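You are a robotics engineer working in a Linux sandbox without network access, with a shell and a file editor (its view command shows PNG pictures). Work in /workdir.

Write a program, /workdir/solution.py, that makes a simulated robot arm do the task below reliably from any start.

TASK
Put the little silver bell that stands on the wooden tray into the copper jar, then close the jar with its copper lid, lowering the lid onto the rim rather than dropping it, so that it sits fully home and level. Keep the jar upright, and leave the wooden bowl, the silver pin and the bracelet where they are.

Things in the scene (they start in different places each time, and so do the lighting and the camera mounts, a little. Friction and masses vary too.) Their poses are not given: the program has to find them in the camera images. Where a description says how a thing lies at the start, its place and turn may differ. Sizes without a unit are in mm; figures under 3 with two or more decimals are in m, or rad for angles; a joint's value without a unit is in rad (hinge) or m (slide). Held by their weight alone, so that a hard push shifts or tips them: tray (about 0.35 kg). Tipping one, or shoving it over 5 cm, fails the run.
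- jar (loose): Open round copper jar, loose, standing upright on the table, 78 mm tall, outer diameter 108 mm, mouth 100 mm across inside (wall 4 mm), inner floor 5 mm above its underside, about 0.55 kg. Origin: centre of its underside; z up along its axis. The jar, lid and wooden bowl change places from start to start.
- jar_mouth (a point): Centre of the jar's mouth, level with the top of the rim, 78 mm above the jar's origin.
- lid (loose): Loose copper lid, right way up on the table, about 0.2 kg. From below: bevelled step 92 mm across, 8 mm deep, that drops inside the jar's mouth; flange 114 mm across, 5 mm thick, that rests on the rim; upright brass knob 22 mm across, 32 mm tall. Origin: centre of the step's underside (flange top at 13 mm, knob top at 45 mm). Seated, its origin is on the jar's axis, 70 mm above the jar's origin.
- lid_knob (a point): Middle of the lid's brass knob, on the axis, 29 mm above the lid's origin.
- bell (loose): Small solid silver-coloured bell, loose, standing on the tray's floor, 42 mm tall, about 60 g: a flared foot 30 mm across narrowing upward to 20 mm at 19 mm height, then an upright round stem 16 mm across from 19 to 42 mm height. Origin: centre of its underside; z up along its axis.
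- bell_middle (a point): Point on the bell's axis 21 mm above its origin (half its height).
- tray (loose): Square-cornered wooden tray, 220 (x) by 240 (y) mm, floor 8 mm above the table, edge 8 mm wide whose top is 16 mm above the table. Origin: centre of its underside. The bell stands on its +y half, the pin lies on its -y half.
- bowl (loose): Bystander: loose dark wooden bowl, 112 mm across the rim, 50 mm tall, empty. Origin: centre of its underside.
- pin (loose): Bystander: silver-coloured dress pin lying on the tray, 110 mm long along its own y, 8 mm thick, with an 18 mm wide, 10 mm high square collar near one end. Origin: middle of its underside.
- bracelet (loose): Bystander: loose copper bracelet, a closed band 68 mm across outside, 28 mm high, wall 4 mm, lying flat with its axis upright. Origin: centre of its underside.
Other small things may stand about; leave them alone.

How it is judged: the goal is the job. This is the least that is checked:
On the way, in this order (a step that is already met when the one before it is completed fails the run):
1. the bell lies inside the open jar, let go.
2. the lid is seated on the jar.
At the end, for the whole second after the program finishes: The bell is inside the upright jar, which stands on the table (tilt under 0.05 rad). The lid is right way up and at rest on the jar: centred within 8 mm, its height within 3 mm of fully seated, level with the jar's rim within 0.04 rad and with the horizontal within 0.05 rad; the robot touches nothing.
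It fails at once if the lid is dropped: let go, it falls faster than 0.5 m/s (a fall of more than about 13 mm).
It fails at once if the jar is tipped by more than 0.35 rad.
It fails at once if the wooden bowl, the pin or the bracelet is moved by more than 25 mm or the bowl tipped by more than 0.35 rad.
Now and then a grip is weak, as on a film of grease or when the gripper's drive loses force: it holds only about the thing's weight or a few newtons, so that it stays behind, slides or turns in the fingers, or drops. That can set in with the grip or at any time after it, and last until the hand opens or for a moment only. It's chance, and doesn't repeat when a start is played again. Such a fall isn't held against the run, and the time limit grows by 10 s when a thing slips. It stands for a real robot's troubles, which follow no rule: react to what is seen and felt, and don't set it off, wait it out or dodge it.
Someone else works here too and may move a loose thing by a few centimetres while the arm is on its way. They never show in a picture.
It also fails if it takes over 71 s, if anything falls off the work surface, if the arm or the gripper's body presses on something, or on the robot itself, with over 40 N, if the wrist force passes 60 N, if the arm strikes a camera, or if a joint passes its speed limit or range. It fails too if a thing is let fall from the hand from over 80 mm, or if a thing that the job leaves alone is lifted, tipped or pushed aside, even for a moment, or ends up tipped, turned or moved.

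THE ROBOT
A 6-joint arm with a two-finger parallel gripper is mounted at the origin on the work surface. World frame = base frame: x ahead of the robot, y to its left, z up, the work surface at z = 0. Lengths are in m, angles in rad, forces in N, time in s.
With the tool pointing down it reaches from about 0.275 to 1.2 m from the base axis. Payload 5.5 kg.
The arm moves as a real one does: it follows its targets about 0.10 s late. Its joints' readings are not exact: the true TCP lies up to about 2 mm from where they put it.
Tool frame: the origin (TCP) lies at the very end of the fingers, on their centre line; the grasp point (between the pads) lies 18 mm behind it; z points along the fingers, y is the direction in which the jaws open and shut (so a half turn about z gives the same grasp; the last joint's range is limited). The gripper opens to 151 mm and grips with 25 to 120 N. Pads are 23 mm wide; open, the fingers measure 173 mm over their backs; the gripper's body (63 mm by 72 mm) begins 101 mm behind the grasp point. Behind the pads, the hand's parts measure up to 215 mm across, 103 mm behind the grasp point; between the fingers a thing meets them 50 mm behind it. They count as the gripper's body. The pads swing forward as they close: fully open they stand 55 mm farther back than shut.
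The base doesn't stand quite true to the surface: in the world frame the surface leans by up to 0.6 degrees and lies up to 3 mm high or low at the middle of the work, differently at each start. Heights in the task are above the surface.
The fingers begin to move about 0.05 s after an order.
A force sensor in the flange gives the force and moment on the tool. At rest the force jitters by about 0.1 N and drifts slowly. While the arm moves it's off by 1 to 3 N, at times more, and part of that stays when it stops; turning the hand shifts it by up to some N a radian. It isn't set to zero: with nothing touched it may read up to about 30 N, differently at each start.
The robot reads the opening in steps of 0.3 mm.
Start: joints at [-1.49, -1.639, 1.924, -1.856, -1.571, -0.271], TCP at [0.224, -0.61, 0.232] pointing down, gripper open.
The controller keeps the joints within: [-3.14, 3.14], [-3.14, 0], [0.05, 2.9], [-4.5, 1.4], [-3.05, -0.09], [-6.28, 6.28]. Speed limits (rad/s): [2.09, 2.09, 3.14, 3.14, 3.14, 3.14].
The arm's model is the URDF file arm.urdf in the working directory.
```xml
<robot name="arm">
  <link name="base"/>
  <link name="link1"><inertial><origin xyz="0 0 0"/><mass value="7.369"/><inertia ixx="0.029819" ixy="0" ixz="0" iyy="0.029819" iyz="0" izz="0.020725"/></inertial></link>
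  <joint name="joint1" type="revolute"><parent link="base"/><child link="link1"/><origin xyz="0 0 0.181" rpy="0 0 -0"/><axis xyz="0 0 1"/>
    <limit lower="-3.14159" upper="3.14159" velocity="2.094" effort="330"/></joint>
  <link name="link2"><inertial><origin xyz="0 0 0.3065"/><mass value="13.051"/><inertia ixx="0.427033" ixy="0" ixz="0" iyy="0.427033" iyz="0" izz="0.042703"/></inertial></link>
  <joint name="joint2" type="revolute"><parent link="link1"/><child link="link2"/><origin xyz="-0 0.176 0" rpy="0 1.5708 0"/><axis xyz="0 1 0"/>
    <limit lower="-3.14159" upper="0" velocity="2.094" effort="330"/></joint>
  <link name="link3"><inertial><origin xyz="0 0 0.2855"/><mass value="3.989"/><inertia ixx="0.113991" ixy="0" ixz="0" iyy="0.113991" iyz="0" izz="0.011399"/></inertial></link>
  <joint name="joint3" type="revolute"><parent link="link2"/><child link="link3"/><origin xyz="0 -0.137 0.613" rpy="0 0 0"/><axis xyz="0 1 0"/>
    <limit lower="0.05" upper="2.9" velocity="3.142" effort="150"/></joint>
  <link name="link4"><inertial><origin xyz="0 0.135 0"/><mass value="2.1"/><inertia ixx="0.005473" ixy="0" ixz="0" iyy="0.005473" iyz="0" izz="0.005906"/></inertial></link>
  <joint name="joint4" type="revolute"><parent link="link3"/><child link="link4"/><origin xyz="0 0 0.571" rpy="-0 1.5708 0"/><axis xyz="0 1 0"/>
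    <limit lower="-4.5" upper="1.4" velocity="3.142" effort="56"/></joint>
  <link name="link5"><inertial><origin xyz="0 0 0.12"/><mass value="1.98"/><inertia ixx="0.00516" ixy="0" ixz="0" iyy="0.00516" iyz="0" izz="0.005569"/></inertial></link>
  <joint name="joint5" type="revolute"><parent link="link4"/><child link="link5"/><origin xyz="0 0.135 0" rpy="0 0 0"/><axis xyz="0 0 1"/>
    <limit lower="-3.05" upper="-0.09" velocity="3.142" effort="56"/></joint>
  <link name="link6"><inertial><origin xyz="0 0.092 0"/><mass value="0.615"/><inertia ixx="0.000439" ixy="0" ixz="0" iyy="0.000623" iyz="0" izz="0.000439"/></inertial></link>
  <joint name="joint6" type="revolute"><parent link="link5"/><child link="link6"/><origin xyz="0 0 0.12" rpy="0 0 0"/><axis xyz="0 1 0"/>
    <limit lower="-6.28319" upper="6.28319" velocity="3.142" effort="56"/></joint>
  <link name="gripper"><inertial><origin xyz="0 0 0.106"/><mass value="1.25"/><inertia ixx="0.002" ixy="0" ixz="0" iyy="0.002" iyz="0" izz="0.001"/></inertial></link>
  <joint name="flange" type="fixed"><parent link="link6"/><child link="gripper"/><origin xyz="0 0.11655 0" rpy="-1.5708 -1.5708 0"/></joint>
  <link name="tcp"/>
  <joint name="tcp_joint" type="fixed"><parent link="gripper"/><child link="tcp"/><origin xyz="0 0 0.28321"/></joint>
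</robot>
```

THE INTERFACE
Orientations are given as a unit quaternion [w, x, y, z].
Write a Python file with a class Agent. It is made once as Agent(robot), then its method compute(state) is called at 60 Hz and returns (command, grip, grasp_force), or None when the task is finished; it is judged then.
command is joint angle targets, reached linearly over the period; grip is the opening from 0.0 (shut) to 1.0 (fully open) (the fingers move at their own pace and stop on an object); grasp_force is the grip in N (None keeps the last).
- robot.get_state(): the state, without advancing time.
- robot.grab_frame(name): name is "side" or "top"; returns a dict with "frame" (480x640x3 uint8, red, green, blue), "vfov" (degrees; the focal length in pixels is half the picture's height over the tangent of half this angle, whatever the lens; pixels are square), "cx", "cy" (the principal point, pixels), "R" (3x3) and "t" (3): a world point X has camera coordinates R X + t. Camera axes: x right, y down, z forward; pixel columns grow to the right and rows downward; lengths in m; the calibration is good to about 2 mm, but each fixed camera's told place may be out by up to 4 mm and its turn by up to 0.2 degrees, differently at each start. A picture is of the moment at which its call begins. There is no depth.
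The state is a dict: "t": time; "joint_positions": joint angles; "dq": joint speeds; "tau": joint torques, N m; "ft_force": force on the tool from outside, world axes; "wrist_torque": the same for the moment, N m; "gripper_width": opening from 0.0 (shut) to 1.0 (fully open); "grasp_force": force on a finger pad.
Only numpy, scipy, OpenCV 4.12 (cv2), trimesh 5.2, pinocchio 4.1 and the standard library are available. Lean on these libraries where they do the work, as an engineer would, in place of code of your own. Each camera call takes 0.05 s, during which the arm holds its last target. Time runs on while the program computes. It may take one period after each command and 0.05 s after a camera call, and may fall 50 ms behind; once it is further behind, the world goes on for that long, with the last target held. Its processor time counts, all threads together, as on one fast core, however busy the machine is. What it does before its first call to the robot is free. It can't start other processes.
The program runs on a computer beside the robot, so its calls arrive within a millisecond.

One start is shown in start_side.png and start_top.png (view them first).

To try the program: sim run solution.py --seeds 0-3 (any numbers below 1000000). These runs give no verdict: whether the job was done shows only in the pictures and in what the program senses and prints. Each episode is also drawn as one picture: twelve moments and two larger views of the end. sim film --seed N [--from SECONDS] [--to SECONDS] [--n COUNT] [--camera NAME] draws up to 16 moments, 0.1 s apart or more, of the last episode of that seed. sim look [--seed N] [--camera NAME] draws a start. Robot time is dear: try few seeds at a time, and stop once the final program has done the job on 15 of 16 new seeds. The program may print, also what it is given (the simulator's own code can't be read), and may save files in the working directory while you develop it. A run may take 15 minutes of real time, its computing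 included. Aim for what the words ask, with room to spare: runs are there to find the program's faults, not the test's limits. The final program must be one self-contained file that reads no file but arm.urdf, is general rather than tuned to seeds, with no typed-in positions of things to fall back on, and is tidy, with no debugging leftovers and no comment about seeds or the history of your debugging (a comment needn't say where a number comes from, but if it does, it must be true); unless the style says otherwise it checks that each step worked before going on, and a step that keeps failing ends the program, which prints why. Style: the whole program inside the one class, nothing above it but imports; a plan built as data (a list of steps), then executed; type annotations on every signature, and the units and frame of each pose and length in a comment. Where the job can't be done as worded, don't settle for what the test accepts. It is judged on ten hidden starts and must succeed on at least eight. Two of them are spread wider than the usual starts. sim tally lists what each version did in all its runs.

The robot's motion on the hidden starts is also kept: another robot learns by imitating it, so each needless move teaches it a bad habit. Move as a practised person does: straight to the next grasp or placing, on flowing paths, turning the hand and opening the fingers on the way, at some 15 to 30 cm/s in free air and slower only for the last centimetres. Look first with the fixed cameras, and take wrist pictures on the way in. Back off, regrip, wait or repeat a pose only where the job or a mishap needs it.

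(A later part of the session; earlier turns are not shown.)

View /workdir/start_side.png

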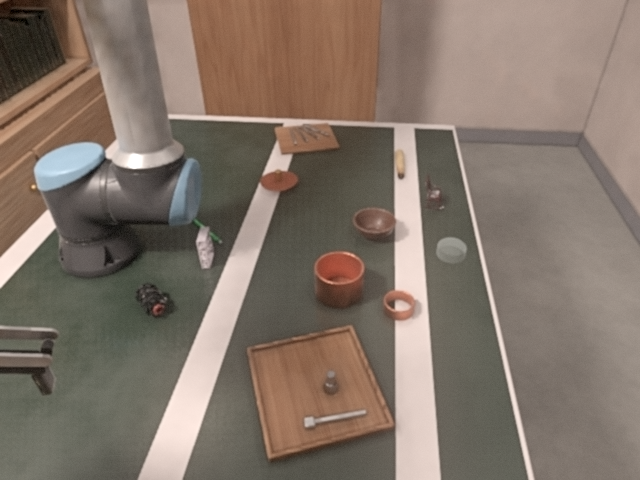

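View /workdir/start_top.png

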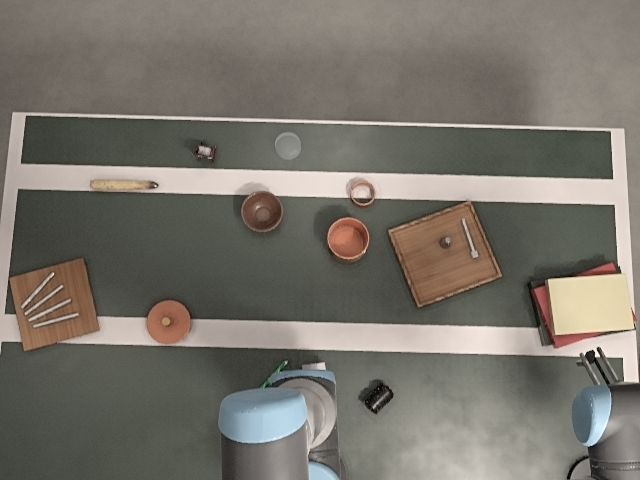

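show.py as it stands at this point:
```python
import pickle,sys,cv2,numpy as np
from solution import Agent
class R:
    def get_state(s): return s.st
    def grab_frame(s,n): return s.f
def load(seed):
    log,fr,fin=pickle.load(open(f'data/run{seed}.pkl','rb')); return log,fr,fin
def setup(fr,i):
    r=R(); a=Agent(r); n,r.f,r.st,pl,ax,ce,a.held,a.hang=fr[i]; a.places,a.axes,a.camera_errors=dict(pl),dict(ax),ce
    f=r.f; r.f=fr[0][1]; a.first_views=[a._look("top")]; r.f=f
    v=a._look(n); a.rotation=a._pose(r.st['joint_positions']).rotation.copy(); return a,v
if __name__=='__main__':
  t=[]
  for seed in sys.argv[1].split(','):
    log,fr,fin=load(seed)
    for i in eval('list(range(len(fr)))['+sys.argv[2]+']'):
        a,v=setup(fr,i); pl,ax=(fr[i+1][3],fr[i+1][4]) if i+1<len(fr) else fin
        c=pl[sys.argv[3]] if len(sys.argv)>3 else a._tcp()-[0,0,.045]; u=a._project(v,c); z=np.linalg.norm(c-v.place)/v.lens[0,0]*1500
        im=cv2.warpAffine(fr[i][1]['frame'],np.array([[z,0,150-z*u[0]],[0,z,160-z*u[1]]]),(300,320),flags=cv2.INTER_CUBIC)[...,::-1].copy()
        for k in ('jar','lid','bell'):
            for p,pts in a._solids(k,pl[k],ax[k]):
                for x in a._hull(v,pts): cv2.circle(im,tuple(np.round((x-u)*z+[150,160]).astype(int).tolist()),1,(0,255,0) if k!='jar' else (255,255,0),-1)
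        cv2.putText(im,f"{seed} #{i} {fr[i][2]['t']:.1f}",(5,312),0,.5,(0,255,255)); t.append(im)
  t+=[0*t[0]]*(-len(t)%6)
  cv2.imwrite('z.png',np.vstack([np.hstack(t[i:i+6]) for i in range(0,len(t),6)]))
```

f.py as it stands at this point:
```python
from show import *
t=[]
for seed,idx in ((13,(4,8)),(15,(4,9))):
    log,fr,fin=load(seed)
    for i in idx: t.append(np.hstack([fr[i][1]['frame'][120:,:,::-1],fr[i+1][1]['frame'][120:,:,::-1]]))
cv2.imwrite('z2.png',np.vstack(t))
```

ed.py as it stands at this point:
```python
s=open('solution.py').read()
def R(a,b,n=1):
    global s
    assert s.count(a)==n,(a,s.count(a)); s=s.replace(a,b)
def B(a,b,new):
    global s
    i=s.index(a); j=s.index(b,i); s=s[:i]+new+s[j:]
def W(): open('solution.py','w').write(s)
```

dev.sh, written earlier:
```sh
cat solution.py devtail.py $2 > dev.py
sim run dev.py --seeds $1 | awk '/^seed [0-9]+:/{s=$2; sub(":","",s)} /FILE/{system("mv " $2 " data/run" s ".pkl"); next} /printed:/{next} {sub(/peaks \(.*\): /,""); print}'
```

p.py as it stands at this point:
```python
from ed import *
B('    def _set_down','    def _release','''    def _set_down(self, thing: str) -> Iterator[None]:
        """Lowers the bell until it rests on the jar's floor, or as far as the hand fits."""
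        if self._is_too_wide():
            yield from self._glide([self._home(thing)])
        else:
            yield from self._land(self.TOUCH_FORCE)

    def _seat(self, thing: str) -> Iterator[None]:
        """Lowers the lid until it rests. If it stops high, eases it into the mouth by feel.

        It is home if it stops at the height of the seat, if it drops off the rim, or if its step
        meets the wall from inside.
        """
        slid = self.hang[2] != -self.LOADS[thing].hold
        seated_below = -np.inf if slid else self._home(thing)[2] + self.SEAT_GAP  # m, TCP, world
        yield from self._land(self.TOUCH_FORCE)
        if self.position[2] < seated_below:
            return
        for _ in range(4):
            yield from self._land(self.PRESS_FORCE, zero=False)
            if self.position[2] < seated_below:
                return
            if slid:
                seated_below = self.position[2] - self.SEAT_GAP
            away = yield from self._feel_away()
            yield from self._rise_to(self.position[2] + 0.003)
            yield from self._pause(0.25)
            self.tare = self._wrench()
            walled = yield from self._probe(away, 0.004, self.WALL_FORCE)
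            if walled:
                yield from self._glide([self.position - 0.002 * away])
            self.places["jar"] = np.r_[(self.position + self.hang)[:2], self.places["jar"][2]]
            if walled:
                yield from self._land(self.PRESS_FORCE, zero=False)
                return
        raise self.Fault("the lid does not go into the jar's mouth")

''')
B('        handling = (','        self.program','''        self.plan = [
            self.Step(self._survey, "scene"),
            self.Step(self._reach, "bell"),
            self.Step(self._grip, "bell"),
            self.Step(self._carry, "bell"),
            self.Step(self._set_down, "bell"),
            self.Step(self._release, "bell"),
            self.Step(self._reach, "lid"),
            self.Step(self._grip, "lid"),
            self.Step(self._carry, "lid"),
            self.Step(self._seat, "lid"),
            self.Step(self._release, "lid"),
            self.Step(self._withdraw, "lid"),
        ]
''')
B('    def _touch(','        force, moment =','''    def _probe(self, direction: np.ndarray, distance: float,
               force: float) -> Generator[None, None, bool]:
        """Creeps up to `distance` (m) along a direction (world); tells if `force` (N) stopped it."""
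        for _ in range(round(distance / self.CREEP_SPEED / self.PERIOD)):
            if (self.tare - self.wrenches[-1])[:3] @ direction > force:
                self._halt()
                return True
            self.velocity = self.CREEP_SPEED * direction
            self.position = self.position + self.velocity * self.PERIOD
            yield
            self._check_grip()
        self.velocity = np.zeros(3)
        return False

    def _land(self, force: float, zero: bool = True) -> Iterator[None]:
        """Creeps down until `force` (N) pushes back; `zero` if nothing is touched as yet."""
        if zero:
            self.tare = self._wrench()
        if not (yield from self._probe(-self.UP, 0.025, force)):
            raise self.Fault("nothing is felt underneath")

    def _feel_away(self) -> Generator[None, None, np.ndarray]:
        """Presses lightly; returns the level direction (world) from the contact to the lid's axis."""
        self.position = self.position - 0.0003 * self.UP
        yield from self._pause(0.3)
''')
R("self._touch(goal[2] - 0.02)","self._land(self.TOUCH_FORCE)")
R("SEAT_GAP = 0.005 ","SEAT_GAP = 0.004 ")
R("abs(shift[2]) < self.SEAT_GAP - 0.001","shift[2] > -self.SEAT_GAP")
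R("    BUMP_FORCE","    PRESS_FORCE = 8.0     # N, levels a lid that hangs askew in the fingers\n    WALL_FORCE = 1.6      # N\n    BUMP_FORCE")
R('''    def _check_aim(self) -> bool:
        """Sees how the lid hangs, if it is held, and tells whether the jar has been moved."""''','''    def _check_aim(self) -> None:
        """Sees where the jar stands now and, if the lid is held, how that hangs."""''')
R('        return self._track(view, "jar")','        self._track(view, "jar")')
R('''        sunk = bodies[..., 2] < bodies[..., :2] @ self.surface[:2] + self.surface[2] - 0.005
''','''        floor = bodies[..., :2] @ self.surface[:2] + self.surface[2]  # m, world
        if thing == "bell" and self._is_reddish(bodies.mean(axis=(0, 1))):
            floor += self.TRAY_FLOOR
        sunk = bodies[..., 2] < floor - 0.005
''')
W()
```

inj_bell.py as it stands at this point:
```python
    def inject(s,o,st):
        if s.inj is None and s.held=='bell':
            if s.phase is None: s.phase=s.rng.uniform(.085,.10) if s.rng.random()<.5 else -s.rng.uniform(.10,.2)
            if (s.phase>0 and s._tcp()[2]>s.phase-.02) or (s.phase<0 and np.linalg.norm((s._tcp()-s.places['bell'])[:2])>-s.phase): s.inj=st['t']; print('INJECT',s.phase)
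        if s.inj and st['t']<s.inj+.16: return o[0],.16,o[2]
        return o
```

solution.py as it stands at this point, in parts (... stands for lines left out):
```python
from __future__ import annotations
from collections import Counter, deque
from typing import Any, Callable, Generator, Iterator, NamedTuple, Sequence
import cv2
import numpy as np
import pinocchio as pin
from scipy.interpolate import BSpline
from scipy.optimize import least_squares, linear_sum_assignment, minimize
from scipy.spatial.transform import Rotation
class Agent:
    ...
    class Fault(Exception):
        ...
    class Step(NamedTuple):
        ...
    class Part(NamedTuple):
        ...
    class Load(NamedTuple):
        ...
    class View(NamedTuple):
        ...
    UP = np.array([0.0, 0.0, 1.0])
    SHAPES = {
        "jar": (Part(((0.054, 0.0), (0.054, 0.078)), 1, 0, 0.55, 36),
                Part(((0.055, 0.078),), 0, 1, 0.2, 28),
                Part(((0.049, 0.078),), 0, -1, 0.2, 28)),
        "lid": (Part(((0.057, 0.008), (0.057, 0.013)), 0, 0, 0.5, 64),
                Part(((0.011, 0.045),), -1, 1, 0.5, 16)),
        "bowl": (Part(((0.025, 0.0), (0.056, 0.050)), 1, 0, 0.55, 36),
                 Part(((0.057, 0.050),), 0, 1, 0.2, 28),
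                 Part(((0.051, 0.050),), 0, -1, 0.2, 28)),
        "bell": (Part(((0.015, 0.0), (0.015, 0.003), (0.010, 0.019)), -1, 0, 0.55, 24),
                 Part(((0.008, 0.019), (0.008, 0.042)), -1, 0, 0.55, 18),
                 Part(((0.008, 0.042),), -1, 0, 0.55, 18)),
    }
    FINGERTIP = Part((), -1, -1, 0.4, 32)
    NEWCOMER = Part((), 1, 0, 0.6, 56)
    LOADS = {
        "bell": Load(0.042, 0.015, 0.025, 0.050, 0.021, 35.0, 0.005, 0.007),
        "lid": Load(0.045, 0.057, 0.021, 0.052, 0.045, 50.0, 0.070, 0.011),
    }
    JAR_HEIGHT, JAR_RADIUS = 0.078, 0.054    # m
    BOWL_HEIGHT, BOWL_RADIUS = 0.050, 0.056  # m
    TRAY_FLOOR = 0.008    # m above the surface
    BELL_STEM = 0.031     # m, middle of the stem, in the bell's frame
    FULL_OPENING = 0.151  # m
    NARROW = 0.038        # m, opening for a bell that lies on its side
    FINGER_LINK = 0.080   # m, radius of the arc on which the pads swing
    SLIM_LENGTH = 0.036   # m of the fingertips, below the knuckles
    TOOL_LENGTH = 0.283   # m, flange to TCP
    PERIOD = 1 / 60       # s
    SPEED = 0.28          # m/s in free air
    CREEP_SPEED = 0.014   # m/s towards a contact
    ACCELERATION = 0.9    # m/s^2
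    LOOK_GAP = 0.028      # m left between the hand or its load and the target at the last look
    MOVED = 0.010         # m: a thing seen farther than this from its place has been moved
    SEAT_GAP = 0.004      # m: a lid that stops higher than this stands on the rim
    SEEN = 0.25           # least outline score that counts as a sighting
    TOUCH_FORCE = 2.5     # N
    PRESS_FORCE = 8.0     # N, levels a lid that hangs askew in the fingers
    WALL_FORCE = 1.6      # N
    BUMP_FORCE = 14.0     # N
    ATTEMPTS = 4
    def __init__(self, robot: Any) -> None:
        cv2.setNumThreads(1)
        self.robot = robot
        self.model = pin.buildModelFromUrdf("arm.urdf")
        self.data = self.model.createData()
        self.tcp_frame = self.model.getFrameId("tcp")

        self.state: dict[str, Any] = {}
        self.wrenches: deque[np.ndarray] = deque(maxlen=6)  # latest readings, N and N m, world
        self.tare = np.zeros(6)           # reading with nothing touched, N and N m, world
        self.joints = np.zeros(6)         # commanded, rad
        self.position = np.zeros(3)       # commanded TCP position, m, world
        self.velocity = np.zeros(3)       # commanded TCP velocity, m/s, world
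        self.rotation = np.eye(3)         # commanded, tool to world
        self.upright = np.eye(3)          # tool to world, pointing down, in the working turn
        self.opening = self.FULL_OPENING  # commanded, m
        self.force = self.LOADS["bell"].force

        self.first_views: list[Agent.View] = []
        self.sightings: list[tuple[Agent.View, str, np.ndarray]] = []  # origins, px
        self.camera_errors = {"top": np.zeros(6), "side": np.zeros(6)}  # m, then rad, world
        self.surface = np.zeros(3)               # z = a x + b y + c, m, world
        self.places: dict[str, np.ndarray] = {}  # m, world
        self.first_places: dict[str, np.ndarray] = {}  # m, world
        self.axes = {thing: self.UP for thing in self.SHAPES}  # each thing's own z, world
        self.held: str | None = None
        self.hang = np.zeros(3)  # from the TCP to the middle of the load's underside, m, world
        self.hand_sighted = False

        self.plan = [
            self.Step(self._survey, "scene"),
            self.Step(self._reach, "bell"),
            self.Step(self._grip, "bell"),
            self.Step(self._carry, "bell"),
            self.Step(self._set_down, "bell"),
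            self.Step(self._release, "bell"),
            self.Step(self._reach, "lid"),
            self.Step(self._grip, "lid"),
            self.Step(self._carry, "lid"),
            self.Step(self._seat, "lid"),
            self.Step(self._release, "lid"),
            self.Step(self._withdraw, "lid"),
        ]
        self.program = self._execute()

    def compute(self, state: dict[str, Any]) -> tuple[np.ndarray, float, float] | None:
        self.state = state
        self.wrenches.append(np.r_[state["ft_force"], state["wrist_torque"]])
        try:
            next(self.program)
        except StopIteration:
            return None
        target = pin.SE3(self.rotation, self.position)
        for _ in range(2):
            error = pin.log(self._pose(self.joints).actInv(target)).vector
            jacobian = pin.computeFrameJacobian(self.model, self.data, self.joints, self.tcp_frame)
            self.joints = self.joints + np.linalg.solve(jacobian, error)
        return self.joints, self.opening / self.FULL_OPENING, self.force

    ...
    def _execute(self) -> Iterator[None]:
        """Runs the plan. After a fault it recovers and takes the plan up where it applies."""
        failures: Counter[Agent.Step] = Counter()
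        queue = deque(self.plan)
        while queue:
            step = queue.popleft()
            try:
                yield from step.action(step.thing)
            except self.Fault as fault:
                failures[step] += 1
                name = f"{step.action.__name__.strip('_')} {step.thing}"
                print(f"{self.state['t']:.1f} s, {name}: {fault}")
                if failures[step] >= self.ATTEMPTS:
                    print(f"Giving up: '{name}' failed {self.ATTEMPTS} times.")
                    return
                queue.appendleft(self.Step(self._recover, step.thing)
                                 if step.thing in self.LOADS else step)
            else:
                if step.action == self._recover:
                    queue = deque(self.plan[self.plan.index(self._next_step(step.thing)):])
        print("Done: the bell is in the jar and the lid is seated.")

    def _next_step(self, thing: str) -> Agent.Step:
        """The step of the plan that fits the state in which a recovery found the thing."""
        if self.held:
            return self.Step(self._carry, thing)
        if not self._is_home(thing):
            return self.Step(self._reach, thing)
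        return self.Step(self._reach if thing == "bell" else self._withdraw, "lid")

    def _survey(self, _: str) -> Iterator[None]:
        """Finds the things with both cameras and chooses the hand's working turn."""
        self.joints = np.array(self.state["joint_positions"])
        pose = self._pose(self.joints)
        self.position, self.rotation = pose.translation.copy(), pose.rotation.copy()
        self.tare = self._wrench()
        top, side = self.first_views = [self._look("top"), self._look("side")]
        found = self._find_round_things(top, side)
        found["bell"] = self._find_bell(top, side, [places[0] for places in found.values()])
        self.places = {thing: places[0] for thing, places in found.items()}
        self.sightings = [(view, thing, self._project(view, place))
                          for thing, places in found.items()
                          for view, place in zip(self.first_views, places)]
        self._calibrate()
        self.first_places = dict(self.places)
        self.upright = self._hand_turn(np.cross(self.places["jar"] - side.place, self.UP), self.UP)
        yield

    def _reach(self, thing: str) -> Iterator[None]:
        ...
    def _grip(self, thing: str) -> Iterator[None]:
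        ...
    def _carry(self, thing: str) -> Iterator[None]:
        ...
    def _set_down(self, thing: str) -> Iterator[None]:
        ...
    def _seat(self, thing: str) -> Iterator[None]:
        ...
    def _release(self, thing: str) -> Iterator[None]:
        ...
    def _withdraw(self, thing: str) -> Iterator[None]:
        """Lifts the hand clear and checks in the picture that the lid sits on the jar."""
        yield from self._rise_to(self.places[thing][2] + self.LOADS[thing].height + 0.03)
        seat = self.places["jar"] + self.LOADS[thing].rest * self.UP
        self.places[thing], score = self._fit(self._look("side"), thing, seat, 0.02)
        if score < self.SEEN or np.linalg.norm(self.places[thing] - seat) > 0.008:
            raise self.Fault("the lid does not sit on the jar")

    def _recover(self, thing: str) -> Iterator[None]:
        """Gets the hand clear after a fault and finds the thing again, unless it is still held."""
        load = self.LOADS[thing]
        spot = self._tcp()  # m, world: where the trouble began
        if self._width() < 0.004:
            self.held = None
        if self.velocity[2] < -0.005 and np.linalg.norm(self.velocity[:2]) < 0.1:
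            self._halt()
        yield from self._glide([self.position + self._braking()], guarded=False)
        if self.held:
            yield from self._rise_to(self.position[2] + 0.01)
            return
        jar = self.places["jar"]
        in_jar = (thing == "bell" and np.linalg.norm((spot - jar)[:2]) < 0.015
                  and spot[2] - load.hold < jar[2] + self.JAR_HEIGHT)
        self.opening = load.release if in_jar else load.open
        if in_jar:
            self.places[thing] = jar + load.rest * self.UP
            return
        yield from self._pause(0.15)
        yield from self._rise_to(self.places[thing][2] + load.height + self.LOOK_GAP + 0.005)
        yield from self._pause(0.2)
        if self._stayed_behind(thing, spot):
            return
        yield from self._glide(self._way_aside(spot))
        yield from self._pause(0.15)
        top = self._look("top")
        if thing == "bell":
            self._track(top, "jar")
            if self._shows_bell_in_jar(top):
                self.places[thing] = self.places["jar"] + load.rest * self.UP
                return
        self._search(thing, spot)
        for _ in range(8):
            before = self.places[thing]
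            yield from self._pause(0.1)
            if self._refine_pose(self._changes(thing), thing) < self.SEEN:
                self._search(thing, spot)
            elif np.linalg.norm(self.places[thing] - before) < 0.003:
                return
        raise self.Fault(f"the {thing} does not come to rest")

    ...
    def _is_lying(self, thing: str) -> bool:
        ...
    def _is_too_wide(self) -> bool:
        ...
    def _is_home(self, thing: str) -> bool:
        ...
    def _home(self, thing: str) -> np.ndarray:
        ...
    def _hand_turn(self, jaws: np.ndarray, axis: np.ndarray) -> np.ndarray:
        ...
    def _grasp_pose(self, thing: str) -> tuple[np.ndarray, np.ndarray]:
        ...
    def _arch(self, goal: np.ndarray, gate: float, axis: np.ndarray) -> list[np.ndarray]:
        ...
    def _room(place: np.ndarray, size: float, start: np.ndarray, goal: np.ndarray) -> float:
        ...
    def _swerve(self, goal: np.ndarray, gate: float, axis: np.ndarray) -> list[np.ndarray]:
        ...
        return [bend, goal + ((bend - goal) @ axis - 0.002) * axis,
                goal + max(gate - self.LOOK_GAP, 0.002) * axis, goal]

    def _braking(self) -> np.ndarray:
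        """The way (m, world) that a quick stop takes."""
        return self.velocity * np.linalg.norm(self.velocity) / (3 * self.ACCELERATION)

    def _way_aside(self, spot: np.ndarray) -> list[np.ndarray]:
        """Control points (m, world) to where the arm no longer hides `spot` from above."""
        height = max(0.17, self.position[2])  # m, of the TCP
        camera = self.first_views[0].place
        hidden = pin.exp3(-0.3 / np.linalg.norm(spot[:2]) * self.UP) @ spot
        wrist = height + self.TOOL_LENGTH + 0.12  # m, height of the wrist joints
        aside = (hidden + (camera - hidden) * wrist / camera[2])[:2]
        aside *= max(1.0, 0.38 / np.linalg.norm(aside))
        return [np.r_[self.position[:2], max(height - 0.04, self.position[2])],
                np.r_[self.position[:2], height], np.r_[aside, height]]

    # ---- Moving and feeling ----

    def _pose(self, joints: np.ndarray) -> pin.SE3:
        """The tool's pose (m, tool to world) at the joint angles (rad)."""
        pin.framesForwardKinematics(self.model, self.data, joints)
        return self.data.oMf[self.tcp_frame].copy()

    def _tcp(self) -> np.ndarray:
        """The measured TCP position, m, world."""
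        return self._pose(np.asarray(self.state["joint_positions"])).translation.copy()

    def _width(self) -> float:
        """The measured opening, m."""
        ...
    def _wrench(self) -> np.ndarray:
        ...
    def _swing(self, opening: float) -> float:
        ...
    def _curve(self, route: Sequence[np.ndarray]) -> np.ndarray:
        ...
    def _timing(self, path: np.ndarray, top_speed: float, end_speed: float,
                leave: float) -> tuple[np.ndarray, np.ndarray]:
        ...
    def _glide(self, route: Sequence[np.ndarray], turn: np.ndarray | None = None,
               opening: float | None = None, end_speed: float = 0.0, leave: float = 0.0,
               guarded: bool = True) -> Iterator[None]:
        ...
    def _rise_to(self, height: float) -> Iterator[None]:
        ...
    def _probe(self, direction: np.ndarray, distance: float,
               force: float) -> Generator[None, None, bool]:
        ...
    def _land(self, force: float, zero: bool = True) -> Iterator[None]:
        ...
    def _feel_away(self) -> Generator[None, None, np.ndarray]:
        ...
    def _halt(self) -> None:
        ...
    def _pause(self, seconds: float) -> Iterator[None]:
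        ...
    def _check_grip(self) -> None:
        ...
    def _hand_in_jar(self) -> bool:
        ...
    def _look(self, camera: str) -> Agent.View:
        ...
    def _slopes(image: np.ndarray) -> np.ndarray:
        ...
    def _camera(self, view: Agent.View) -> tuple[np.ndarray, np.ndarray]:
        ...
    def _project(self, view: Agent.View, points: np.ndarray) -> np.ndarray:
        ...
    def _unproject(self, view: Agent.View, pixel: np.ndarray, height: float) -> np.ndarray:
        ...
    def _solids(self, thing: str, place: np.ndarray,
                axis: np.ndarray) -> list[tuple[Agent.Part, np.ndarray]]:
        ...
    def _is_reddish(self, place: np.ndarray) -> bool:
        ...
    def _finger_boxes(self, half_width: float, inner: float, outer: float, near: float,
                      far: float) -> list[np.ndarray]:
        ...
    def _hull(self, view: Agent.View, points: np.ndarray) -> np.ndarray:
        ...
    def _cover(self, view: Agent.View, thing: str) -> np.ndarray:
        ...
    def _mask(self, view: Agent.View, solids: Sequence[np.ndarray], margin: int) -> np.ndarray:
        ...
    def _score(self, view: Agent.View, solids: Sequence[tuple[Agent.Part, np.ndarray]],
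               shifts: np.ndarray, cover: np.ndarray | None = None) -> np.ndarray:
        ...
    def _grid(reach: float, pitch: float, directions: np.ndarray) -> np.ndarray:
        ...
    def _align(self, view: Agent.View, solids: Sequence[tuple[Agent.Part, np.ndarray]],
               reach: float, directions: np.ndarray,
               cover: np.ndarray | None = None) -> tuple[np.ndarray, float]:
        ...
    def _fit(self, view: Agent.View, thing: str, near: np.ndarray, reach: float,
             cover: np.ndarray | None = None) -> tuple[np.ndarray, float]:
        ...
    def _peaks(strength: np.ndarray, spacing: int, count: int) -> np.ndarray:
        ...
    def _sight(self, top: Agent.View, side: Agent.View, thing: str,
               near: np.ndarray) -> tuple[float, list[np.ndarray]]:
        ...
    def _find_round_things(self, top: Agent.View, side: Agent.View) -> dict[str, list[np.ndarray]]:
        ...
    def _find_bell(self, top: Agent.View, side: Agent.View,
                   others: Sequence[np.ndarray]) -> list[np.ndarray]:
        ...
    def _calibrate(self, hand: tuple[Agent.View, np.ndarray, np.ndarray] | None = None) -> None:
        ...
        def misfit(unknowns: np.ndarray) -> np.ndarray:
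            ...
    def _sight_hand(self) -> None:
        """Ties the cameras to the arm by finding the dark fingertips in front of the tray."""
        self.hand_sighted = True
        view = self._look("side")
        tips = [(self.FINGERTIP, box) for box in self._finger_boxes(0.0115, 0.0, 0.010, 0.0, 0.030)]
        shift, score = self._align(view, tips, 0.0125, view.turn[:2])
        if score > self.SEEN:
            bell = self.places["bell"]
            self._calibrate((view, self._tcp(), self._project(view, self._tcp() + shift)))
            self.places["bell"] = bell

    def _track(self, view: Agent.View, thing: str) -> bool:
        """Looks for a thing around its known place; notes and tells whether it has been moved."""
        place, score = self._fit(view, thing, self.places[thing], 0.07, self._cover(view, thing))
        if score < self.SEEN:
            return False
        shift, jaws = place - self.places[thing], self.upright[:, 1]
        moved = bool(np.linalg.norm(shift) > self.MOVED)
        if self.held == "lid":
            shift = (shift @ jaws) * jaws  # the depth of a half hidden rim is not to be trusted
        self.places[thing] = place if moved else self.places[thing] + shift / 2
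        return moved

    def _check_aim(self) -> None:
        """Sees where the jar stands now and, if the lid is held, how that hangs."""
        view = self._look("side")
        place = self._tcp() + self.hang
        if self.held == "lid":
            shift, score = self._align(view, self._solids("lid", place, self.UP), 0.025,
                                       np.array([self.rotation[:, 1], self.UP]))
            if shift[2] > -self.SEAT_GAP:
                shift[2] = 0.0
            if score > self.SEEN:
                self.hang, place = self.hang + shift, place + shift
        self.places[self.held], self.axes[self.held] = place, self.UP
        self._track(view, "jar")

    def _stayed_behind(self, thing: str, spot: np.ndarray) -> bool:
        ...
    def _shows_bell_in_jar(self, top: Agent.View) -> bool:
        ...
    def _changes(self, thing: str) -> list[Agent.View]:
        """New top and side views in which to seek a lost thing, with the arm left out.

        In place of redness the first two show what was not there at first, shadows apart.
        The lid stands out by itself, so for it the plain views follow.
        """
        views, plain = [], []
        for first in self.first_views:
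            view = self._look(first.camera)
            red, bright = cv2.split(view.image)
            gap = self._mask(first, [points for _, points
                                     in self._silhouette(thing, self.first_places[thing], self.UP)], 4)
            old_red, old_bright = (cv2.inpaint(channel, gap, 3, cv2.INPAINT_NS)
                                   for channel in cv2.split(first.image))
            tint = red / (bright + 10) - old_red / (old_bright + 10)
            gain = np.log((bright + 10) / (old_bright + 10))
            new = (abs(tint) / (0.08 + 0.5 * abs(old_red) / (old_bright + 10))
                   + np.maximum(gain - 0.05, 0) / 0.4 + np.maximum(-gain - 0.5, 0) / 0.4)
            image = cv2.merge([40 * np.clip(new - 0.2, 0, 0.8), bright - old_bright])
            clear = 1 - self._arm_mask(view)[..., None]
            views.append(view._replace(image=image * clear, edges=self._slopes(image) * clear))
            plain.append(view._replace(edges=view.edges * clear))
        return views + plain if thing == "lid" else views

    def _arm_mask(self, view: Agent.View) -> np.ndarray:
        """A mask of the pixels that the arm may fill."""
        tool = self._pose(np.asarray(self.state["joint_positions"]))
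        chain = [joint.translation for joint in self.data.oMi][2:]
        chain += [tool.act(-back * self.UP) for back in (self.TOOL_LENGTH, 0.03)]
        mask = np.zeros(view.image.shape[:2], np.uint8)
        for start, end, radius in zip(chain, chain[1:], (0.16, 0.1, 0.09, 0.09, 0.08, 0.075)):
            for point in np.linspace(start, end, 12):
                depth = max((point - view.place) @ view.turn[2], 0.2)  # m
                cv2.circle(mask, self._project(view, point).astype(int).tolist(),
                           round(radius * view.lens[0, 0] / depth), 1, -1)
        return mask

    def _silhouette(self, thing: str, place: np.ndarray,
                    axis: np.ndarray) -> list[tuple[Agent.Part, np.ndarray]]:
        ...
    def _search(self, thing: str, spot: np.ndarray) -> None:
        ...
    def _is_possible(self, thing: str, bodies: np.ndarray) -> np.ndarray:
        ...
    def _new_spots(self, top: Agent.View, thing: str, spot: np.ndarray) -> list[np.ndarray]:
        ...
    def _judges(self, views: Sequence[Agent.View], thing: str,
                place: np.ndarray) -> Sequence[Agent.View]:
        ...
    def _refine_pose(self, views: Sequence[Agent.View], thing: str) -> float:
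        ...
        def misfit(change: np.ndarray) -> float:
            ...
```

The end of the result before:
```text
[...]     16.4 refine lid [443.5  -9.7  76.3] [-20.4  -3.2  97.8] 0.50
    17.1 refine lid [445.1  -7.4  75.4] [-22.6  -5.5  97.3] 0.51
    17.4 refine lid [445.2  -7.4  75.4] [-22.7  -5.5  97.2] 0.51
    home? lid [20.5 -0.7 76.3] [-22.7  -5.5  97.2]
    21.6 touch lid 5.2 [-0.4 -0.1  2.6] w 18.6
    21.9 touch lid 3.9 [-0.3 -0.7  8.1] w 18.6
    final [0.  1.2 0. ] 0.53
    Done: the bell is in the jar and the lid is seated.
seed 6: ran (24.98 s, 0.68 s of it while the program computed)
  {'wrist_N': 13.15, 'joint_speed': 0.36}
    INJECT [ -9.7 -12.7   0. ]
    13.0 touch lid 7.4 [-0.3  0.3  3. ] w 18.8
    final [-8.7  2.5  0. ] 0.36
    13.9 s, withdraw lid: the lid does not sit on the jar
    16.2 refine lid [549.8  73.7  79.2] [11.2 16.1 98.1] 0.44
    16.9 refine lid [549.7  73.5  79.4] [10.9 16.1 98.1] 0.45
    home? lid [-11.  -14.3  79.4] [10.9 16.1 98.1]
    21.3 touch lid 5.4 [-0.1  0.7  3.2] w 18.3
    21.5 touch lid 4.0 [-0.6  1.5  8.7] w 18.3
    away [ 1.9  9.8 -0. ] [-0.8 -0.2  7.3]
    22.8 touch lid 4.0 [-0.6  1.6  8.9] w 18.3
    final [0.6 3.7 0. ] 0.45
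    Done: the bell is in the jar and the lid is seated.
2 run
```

```bash
cd /workdir; cp data/run20.pkl data/runl20.pkl; cat > f.py <<'E'
from show import *
t=[]
for seed in ('l20',6):
    log,fr,fin=load(seed); i=[i for i in range(2,len(fr)-1) if fr[i][0]=='top' and fr[i+1][0]=='side' and fr[i+1][2]['t']-fr[i][2]['t']<.2][0]; r=[]
    for j in (i,i+1):
        a,v=setup(fr,j); im=fr[j][1]['frame'][...,::-1].copy(); im[...,2][a._arm_mask(v)>0]=200; r.append(im)
    t.append(np.hstack(r))
cv2.imwrite('z2.png',np.vstack(t))
E
python3 f.py; python3 show.py 18,19,21,5,6 -1:
```

View /workdir/z2.png

View /workdir/z.png

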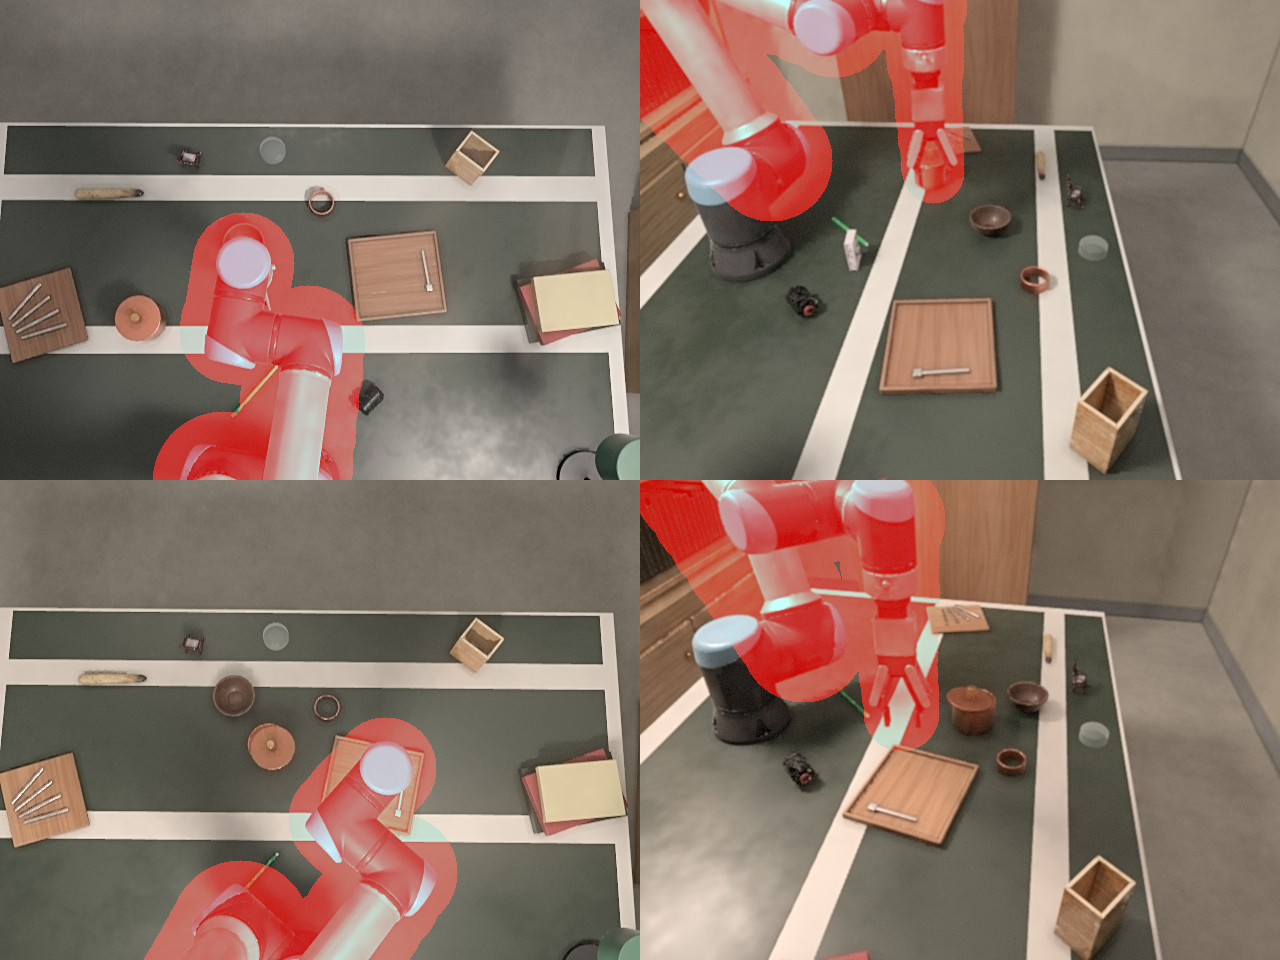

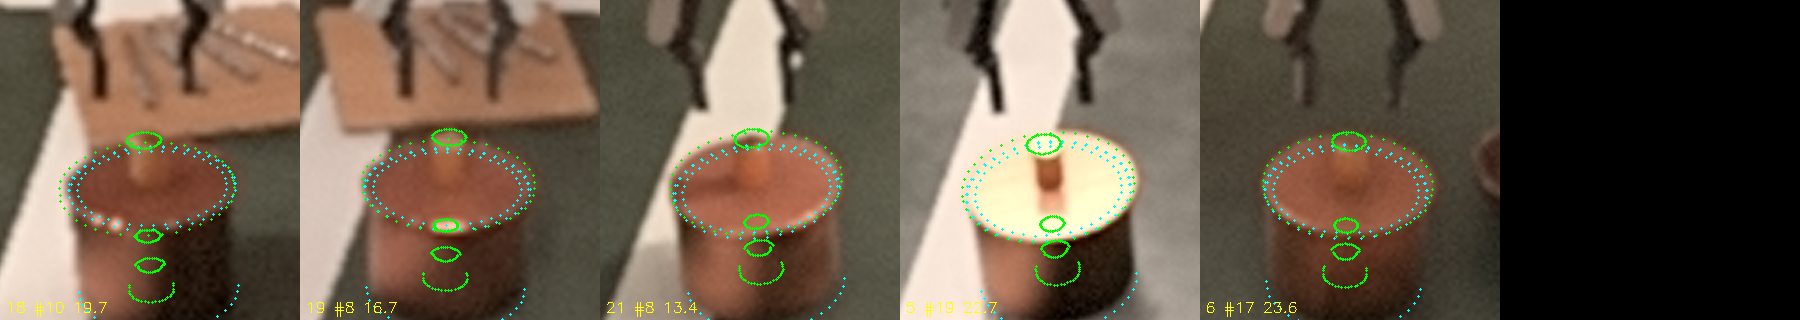

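```bash
cd /workdir; cat > p.py <<'E'
from ed import *
B('        target = pin.SE3(self.rotation','        return self.joints, self.op','        self.joints = self._solve(self.position, 2)\n')
R('''    def _tcp(self)''','''    def _solve(self, position: np.ndarray, rounds: int) -> np.ndarray:
        """Joint angles (rad) for a TCP position (m, world) in the commanded rotation."""
        target, joints = pin.SE3(self.rotation, position), self.joints
        for _ in range(rounds):
            error = pin.log(self._pose(joints).actInv(target)).vector
            jacobian = pin.computeFrameJacobian(self.model, self.data, joints, self.tcp_frame)
            joints = joints + np.clip(np.linalg.solve(jacobian, error), -0.4, 0.4)
        return joints

    def _tcp(self)''')
B('    def _way_aside','    # ---- Moving','''    def _way_aside(self, spot: np.ndarray) -> list[np.ndarray]:
        """Control points (m, world) to nearby, where the arm hides `spot` from neither camera."""
        around = np.r_[spot[:2], 0.04] + self._grid(0.12, 0.03, np.eye(3)[:2])  # m, world

        def cost(position: np.ndarray) -> float:
            joints = self._solve(position, 6)
            hidden = [cv2.remap(self._arm_mask(view, joints),
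                                self._project(view, around).astype(np.float32)[None], None,
                                cv2.INTER_NEAREST).mean() for view in self.first_views]
            return np.linalg.norm(position - self.position) + sum(hidden)

        bearings = np.arctan2(spot[1], spot[0]) + np.array([-0.9, -0.7, -0.5, 0.5, 0.7])  # rad
        aside = min((np.array([radius * np.cos(bearing), radius * np.sin(bearing), height])
                     for bearing in bearings for radius in (0.38, 0.5) for height in (0.2, 0.3)),
                    key=cost)
        return [np.r_[self.position[:2], max(0.19, self.position[2])], aside]

''')
R('''    def _arm_mask(self, view: Agent.View) -> np.ndarray:
        """A mask of the pixels that the arm may fill."""
        tool = self._pose(np.asarray(self.state["joint_positions"]))''','''    def _arm_mask(self, view: Agent.View, joints: np.ndarray) -> np.ndarray:
        """A mask of the pixels that the arm may fill at the joint angles (rad)."""
        tool = self._pose(joints)''')
R("self._arm_mask(view)[",'self._arm_mask(view, np.asarray(self.state["joint_positions"]))[')
B('        seat = self.places["jar"] + self.LOADS[thing].rest','    def _recover','''        view = self._look("side")
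        seat, jaws = self.places["jar"] + self.LOADS[thing].rest * self.UP, self.upright[:, 1]
        (shift, level), *askew = [
            self._align(view, self._solids(thing, seat, np.cos(tilt) * self.UP + np.sin(tilt) * jaws),
                        0.02, np.eye(3)[:2]) for tilt in (0.0, -0.14, 0.14)]
        if (level < max(self.SEEN, *(score - 0.01 for _, score in askew))
                or abs(shift @ jaws) > 0.007 or np.linalg.norm(shift) > 0.011):
            raise self.Fault("the lid does not sit level on the jar")

''')
B('                if step.action == self._recover:','    def _survey','''                if step.action == self._recover:
                    queue = deque(self._steps_left(step.thing))
        print("Done: the bell is in the jar and the lid is seated.")

    def _steps_left(self, thing: str) -> list[Agent.Step]:
        """The rest of the plan, given the state in which a recovery found the thing."""
        if self.held:
            step = self.Step(self._carry, thing)
        elif not self._is_home(thing):
            step = self.Step(self._reach, thing)
        elif thing == "bell":
            step = self.Step(self._reach, "lid")
        else:
            return []
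        return self.plan[self.plan.index(step):]

''')
R('''        spot = self._tcp()  # m, world: where the trouble began
''','''        spot = self.trouble_spot
''')
R('''                failures[step] += 1
''','''                failures[step] += 1
                if step.action != self._recover:
                    self.trouble_spot = self._tcp()
''')
R("        self.hand_sighted = False\n","        self.hand_sighted = False\n        self.trouble_spot = np.zeros(3)  # TCP position at the latest fault, m, world\n")
R('''    def _track(self, view: Agent.View, thing: str) -> bool:
        """Looks for a thing around its known place; notes and tells whether it has been moved."""''','''    def _track(self, view: Agent.View, thing: str) -> None:
        """Looks for a thing around its known place, in case someone has moved it."""''')
R('''            return False
        shift, jaws''','''            return
        shift, jaws''')
R("        return moved\n","")
R("moved = bool(np.linalg.norm(shift) > self.MOVED)","moved = np.linalg.norm(shift) > self.MOVED")
W()
E
python3 p.py; cat > inj_slide.py <<'E'
    def _grasp_pose(s,k):
        p,r=super()._grasp_pose(k); return p+[0,0,.008],r
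E
sed "s/'bell'/'lid'/g; s/uniform(.10,.2)/uniform(.03,.1)/" inj_bell.py | sed 's/,\.16,o/,.21,o/' > inj_drop.py
F='track [bl]|hand \[|topjar|drawn'
bash dev.sh 22-23 inj_slide.py| grep -Ev "$F";  sed 's/MAG/.016/' inj_lid.py > i.py; bash dev.sh 20 i.py| grep -Ev "$F"; bash dev.sh 24 inj_drop.py| grep -Ev "$F"
```

```text
seed 22: ran (26.48 s, 0.08 s of it while the program computed)
  {'wrist_N': 11.78, 'joint_speed': 0.25}
    5.3 track jar [-0.6  0.6] 0.46 None 
    6.3 touch bell 6.8 [-1.2  0.7 11.1] w 12.0
    11.6 track jar [0.6 5.6] 0.28 None [  1.9   0.2 -28.5]
    12.6 touch lid 3.5 [-1.  -0.1  3.5] w 17.0
    12.6 touch lid 3.3 [-1.9  0.4 11.4] w 17.0
    13.9 touch lid 3.3 [-3.4 -0.2 12.8] w 17.0
    15.1 touch lid 3.3 [-2.8 -0.1 12.9] w 17.0
    16.4 touch lid 3.3 [-2.8  0.  12.5] w 17.0
    17.4 s, seat lid: the lid does not go into the jar's mouth
    18.0 track jar [1.3 0.6] 0.32 None [  1.3   0.1 -28.5]
    19.2 touch lid 3.3 [-4.3  0.3 13. ] w 17.0
    19.2 touch lid 3.3 [-4.3  0.3 13. ] w 17.0
    20.5 touch lid 3.3 [-2.5  0.3 13.6] w 17.0
    21.7 touch lid 3.3 [-2.3  0.7 12.2] w 17.0
    23.0 touch lid 3.3 [-2.3 -1.  13. ] w 17.0
    24.3 touch lid 3.3 [-3.6  1.  12.3] w 17.0
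    final [5.  3.7 0. ] 0.43
    Done: the bell is in the jar and the lid is seated.
seed 23: ran (24.24 s, 0.07 s of it while the program computed)
  {'wrist_N': 11.39, 'joint_speed': 0.29}; upsets: ['jar was moved 27 mm at 5.1 s']
    6.1 track jar [21.2 16.2] 0.42 None 
    7.2 touch bell 7.7 [-0.6 -1.2  6. ] w 11.7
    11.4 track jar [ 0.6 -0.6] 0.42 None [  1.2   0.1 -29.8]
    12.7 touch lid -1.2 [-4.  -1.2 13.2] w 17.8
    12.7 touch lid -1.2 [-4.  -1.2 13.2] w 17.8
    14.0 touch lid -1.2 [ 0.1 -1.1 11.9] w 17.8
    15.3 touch lid -1.2 [-1.8  0.6 10.6] w 17.8
    16.5 touch lid -1.1 [-2.9 -0.8  9.1] w 17.8
    17.5 s, seat lid: the lid does not go into the jar's mouth
    18.1 track jar [-2.5 -1.9] 0.43 None [  1.2   0.1 -29.8]
    19.6 touch lid -1.2 [-4.1 -1.4 13.3] w 17.8
    19.6 touch lid -1.2 [-4.1 -1.4 13.3] w 17.8
    20.9 touch lid -1.2 [-2.9  0.4 13.5] w 17.8
    22.1 touch lid -1.1 [-2.2 -1.2  8.3] w 17.8
    final [1.9 0.  0. ] 0.46
    Done: the bell is in the jar and the lid is seated.
2 run
seed 20: ran (17.47 s, 0.07 s of it while the program computed)
  {'wrist_N': 13.84, 'joint_speed': 0.31}; upsets: ['jar was moved 26 mm at 5.6 s']
    6.5 track jar [-21.2  11.9] 0.37 None 
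    8.3 touch bell -1.5 [-3.7 -1.3 13.3] w 13.0
    14.3 track jar [ 1.8 -4.4] 0.39 None [ -1.9  -0.3 -21. ]
    INJECT [  0.8 -16.    0. ]
    15.3 touch lid 7.1 [-0.2  0.4  6. ] w 18.6
    final [2.4 1.8 0. ] 0.30
    Done: the bell is in the jar and the lid is seated.
1 run
seed 24: ran (22.92 s, 0.67 s of it while the program computed)
  {'wrist_N': 13.32, 'joint_speed': 0.3}; upsets: ['jar was moved 35 mm at 5.3 s']
    6.3 track jar [-33.1 -15. ] 0.52 None 
    7.9 touch bell 1.3 [-4.2  0.1 14.5] w 13.0
    INJECT -0.04644807743189456
    12.1 s, carry lid: the lid slipped out of the fingers
    14.7 refine lid [505.9  58.   -0.5] [  1.3  -1.2 100. ] 0.53
    15.4 refine lid [505.9  58.   -0.5] [  1.3  -1.2 100. ] 0.53
    home? lid [ -21.5 -150.4    0.1] [  1.3  -1.2 100. ]
    19.5 track jar [-0.6 -0.6] 0.36 None [ -0.6  -0.1 -21. ]
    20.7 touch lid 2.3 [ 0.3 -0.1  2.5] w 18.6
    final [1.3 2.5 0. ] 0.56
    Done: the bell is in the jar and the lid is seated.
1 run
```

```bash
cd /workdir; cat > p.py <<'E'
from ed import *
R("self._probe(away, 0.004, self.WALL_FORCE)","self._probe(away, self.LID_PLAY + 0.001, self.WALL_FORCE)")
R("self.position - 0.002 * away","self.position - self.LID_PLAY / 2 * away")
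R("    TRAY_FLOOR =","    LID_PLAY = 0.008      # m, the mouth's width less that of the lid's step\n    TRAY_FLOOR =")
R("        for _ in range(4):\n            yield from self._land","        for _ in range(self.ATTEMPTS):\n            yield from self._land")
B("        for _ in range(round(distance /","            yield\n",'''        ticks = round(distance / self.CREEP_SPEED / self.PERIOD)
        for tick in range(ticks + round(2 * self.LAG / self.PERIOD)):
            if (self.tare - self.wrenches[-1])[:3] @ direction > force:
                self._halt()
                return True
            self.velocity = self.CREEP_SPEED * direction * (tick < ticks)
            self.position = self.position + self.velocity * self.PERIOD
''')
R("        self.velocity = np.zeros(3)\n        return False","        return False")
R("    SPEED = 0.28","    LAG = 0.1             # s by which the arm trails its targets\n    SPEED = 0.28")
W()
E
python3 p.py; cat > inj_drop.py <<'E'
    def inject(s,o,st):
        if s.inj is None and s.held==K:
            if s.phase is None: s.phase=s.rng.uniform(.005,.12)
            if np.linalg.norm((s._tcp()-s.places['jar'])[:2])<s.phase: s.inj=st['t']; print('INJECT',s.phase)
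        if s.inj and st['t']<s.inj+.16: return o[0],.2,o[2]
        return o
E
F='track |hand \[|topjar|drawn'
bash dev.sh 22-23 inj_slide.py| grep -Ev "$F"; sed "s/==K/=='lid'/" inj_drop.py > i.py; bash dev.sh 25-30 i.py| grep -Ev "$F"
```

```text
seed 22: ran (13.06 s, 0.07 s of it while the program computed)
  {'wrist_N': 32.69, 'joint_speed': 0.25}
    6.2 s, carry bell: the hand met something
    8.1 s, carry bell: the hand met something
    9.9 s, carry bell: the hand met something
    11.8 s, carry bell: the hand met something
    Giving up: 'carry bell' failed 4 times.
seed 23: ran (16.52 s, 0.07 s of it while the program computed)
  {'wrist_N': 11.84, 'joint_speed': 0.29}; upsets: ['jar was moved 27 mm at 5.1 s']
    7.3 touch bell 6.1 [-1.7  0.5 10.9] w 12.2
    12.9 touch lid -1.7 [-1.5  0.4  3.5] w 17.8
    12.9 touch lid -1.8 [-3.1 -0.5 11.7] w 17.8
    14.4 touch lid -1.7 [-2.9 -0.4 12.5] w 17.8
    final [1.2 0.6 0. ] 0.45
    Done: the bell is in the jar and the lid is seated.
2 run
seed 25: ran (23.33 s, 0.72 s of it while the program computed)
  {'wrist_N': 11.48, 'joint_speed': 0.26}
    7.1 touch bell -3.2 [-0.9  1.1  9.7] w 13.0
    INJECT 0.0876115801307735
    12.6 s, carry lid: the lid slipped out of the fingers
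    15.1 refine lid [703.3  30.   74.1] [  9.5 -19.3  97.7] 0.46
    15.9 refine lid [703.4  30.2  74. ] [  9.2 -19.5  97.6] 0.46
    home? lid [-12.8  22.1  74.7] [  9.2 -19.5  97.6]
    21.1 touch lid -0.5 [-0.5  0.3  3.5] w 18.8
    final [ 3.1 -3.1  0. ] 0.44
    Done: the bell is in the jar and the lid is seated.
seed 26: ran (26.85 s, 0.67 s of it while the program computed)
  {'wrist_N': 13.13, 'joint_speed': 0.29}
    3.6 s, carry bell: the bell slipped out of the fingers
    home? bell [  17.5 -590.3    8.2] [  0.   0. 100.]
    10.3 touch bell -1.2 [-2.2  0.  12.1] w 12.7
    INJECT 0.0728040672461322
    14.7 s, carry lid: the lid slipped out of the fingers
    17.6 refine lid [490.8 240.2  75.3] [-17.2   9.   98.1] 0.44
    18.3 refine lid [491.  240.3  75.2] [-18.3   8.8  97.9] 0.44
    home? lid [ 21.1 -14.3  76.5] [-18.3   8.8  97.9]
    22.8 touch lid 5.9 [ 0.5 -2.5  3.3] w 18.1
    23.1 touch lid 4.5 [ 0.3 -3.4  8.3] w 18.1
    24.6 touch lid 2.6 [-1.3  0.8  8.3] w 18.1
    final [-1.8  3.8  0. ] 0.44
    Done: the bell is in the jar and the lid is seated.
seed 27: ran (34.19 s, 1.59 s of it while the program computed)
  {'wrist_N': 12.9, 'joint_speed': 0.28}; upsets: ['jar was moved 32 mm at 5.2 s']
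    7.5 touch bell 4.8 [-2.   1.1 11.3] w 12.7
    INJECT 0.07313153689400277
    12.3 s, carry lid: the lid slipped out of the fingers
    14.7 s, recover lid: the lid is not in sight
    15.8 s, recover lid: the lid is not in sight
    16.8 refine lid [589.1 231.3  80. ] [ 2.2  4.8 99.9] 0.44
    17.6 refine lid [589.  231.   80.7] [ 1.5  4.8 99.9] 0.44
    home? lid [ -7.3 -10.8  79.9] [ 1.5  4.8 99.9]
    21.8 touch lid 11.4 [-0.  -0.4  2.6] w 18.3
    22.0 touch lid 9.7 [-0.7 -1.2  8.3] w 18.3
    23.8 touch lid 10.5 [-1.5  0.6  8.7] w 18.3
    25.6 touch lid 11.5 [-1.7  3.   8.6] w 18.3
    27.4 touch lid 12.5 [-1.7  2.6  9.2] w 18.3
    28.9 s, seat lid: the lid does not go into the jar's mouth
    30.2 touch lid 10.8 [ 0.4 -0.3  3. ] w 18.3
    30.4 touch lid 9.8 [-0.9 -1.9  8.1] w 18.3
    32.0 touch lid 9.8 [-1.2 -1.   8.4] w 18.3
    final [1.2 6.2 0. ] 0.44
    Done: the bell is in the jar and the lid is seated.
seed 28: ran (22.47 s, 0.7 s of it while the program computed)
  {'wrist_N': 11.17, 'joint_speed': 0.25}
    7.8 touch bell 0.3 [-3.2  0.3 12.6] w 13.0
    INJECT 0.07323234807271306
    11.9 s, carry lid: the lid slipped out of the fingers
    14.8 refine lid [535.5 240.2  74.9] [-11.9  12.8  98.5] 0.42
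    15.5 refine lid [535.4 240.1  74.8] [-11.9  12.8  98.5] 0.42
    home? lid [ 13.2 -11.3  75.4] [-11.9  12.8  98.5]
    20.3 touch lid 0.7 [-4.1 -0.6 15.1] w 18.8
    final [ 1.9 -0.6  0. ] 0.38
    Done: the bell is in the jar and the lid is seated.
seed 29: ran (22.29 s, 0.71 s of it while the program computed)
  {'wrist_N': 11.53, 'joint_speed': 0.32}
    7.9 touch bell -3.2 [-1.4  1.3  9. ] w 13.0
    INJECT 0.07610284369496136
    11.9 s, carry lid: the lid slipped out of the fingers
    14.4 refine lid [643.8 201.2  76. ] [12.8 18.1 97.5] 0.48
    15.1 refine lid [643.8 201.2  76. ] [12.8 18.1 97.5] 0.48
    home? lid [-15.5 -17.9  77.5] [12.8 18.1 97.5]
    20.1 touch lid 2.3 [-1.5 -0.4  4.3] w 18.3
    final [5.6 3.1 0. ] 0.47
    Done: the bell is in the jar and the lid is seated.
seed 30: ran (22.72 s, 0.69 s of it while the program computed)
  {'wrist_N': 15.31, 'joint_speed': 0.33}
    6.5 touch bell 0.6 [-3.5  1.8 12.9] w 12.7
    INJECT 0.04315368654646951
    12.5 s, carry lid: the lid slipped out of the fingers
    15.4 refine lid [567.6 -73.   65.6] [ 6.  14.  98.8] 0.43
    16.1 refine lid [567.4 -72.9  64.9] [ 6.3 14.  98.8] 0.43
    home? lid [-3.7 -8.4 66. ] [ 6.3 14.  98.8]
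    20.5 touch lid 3.1 [-0.4  0.6  3.3] w 19.1
    final [0.6 1.3 0. ] 0.43
    Done: the bell is in the jar and the lid is seated.
6 run
```

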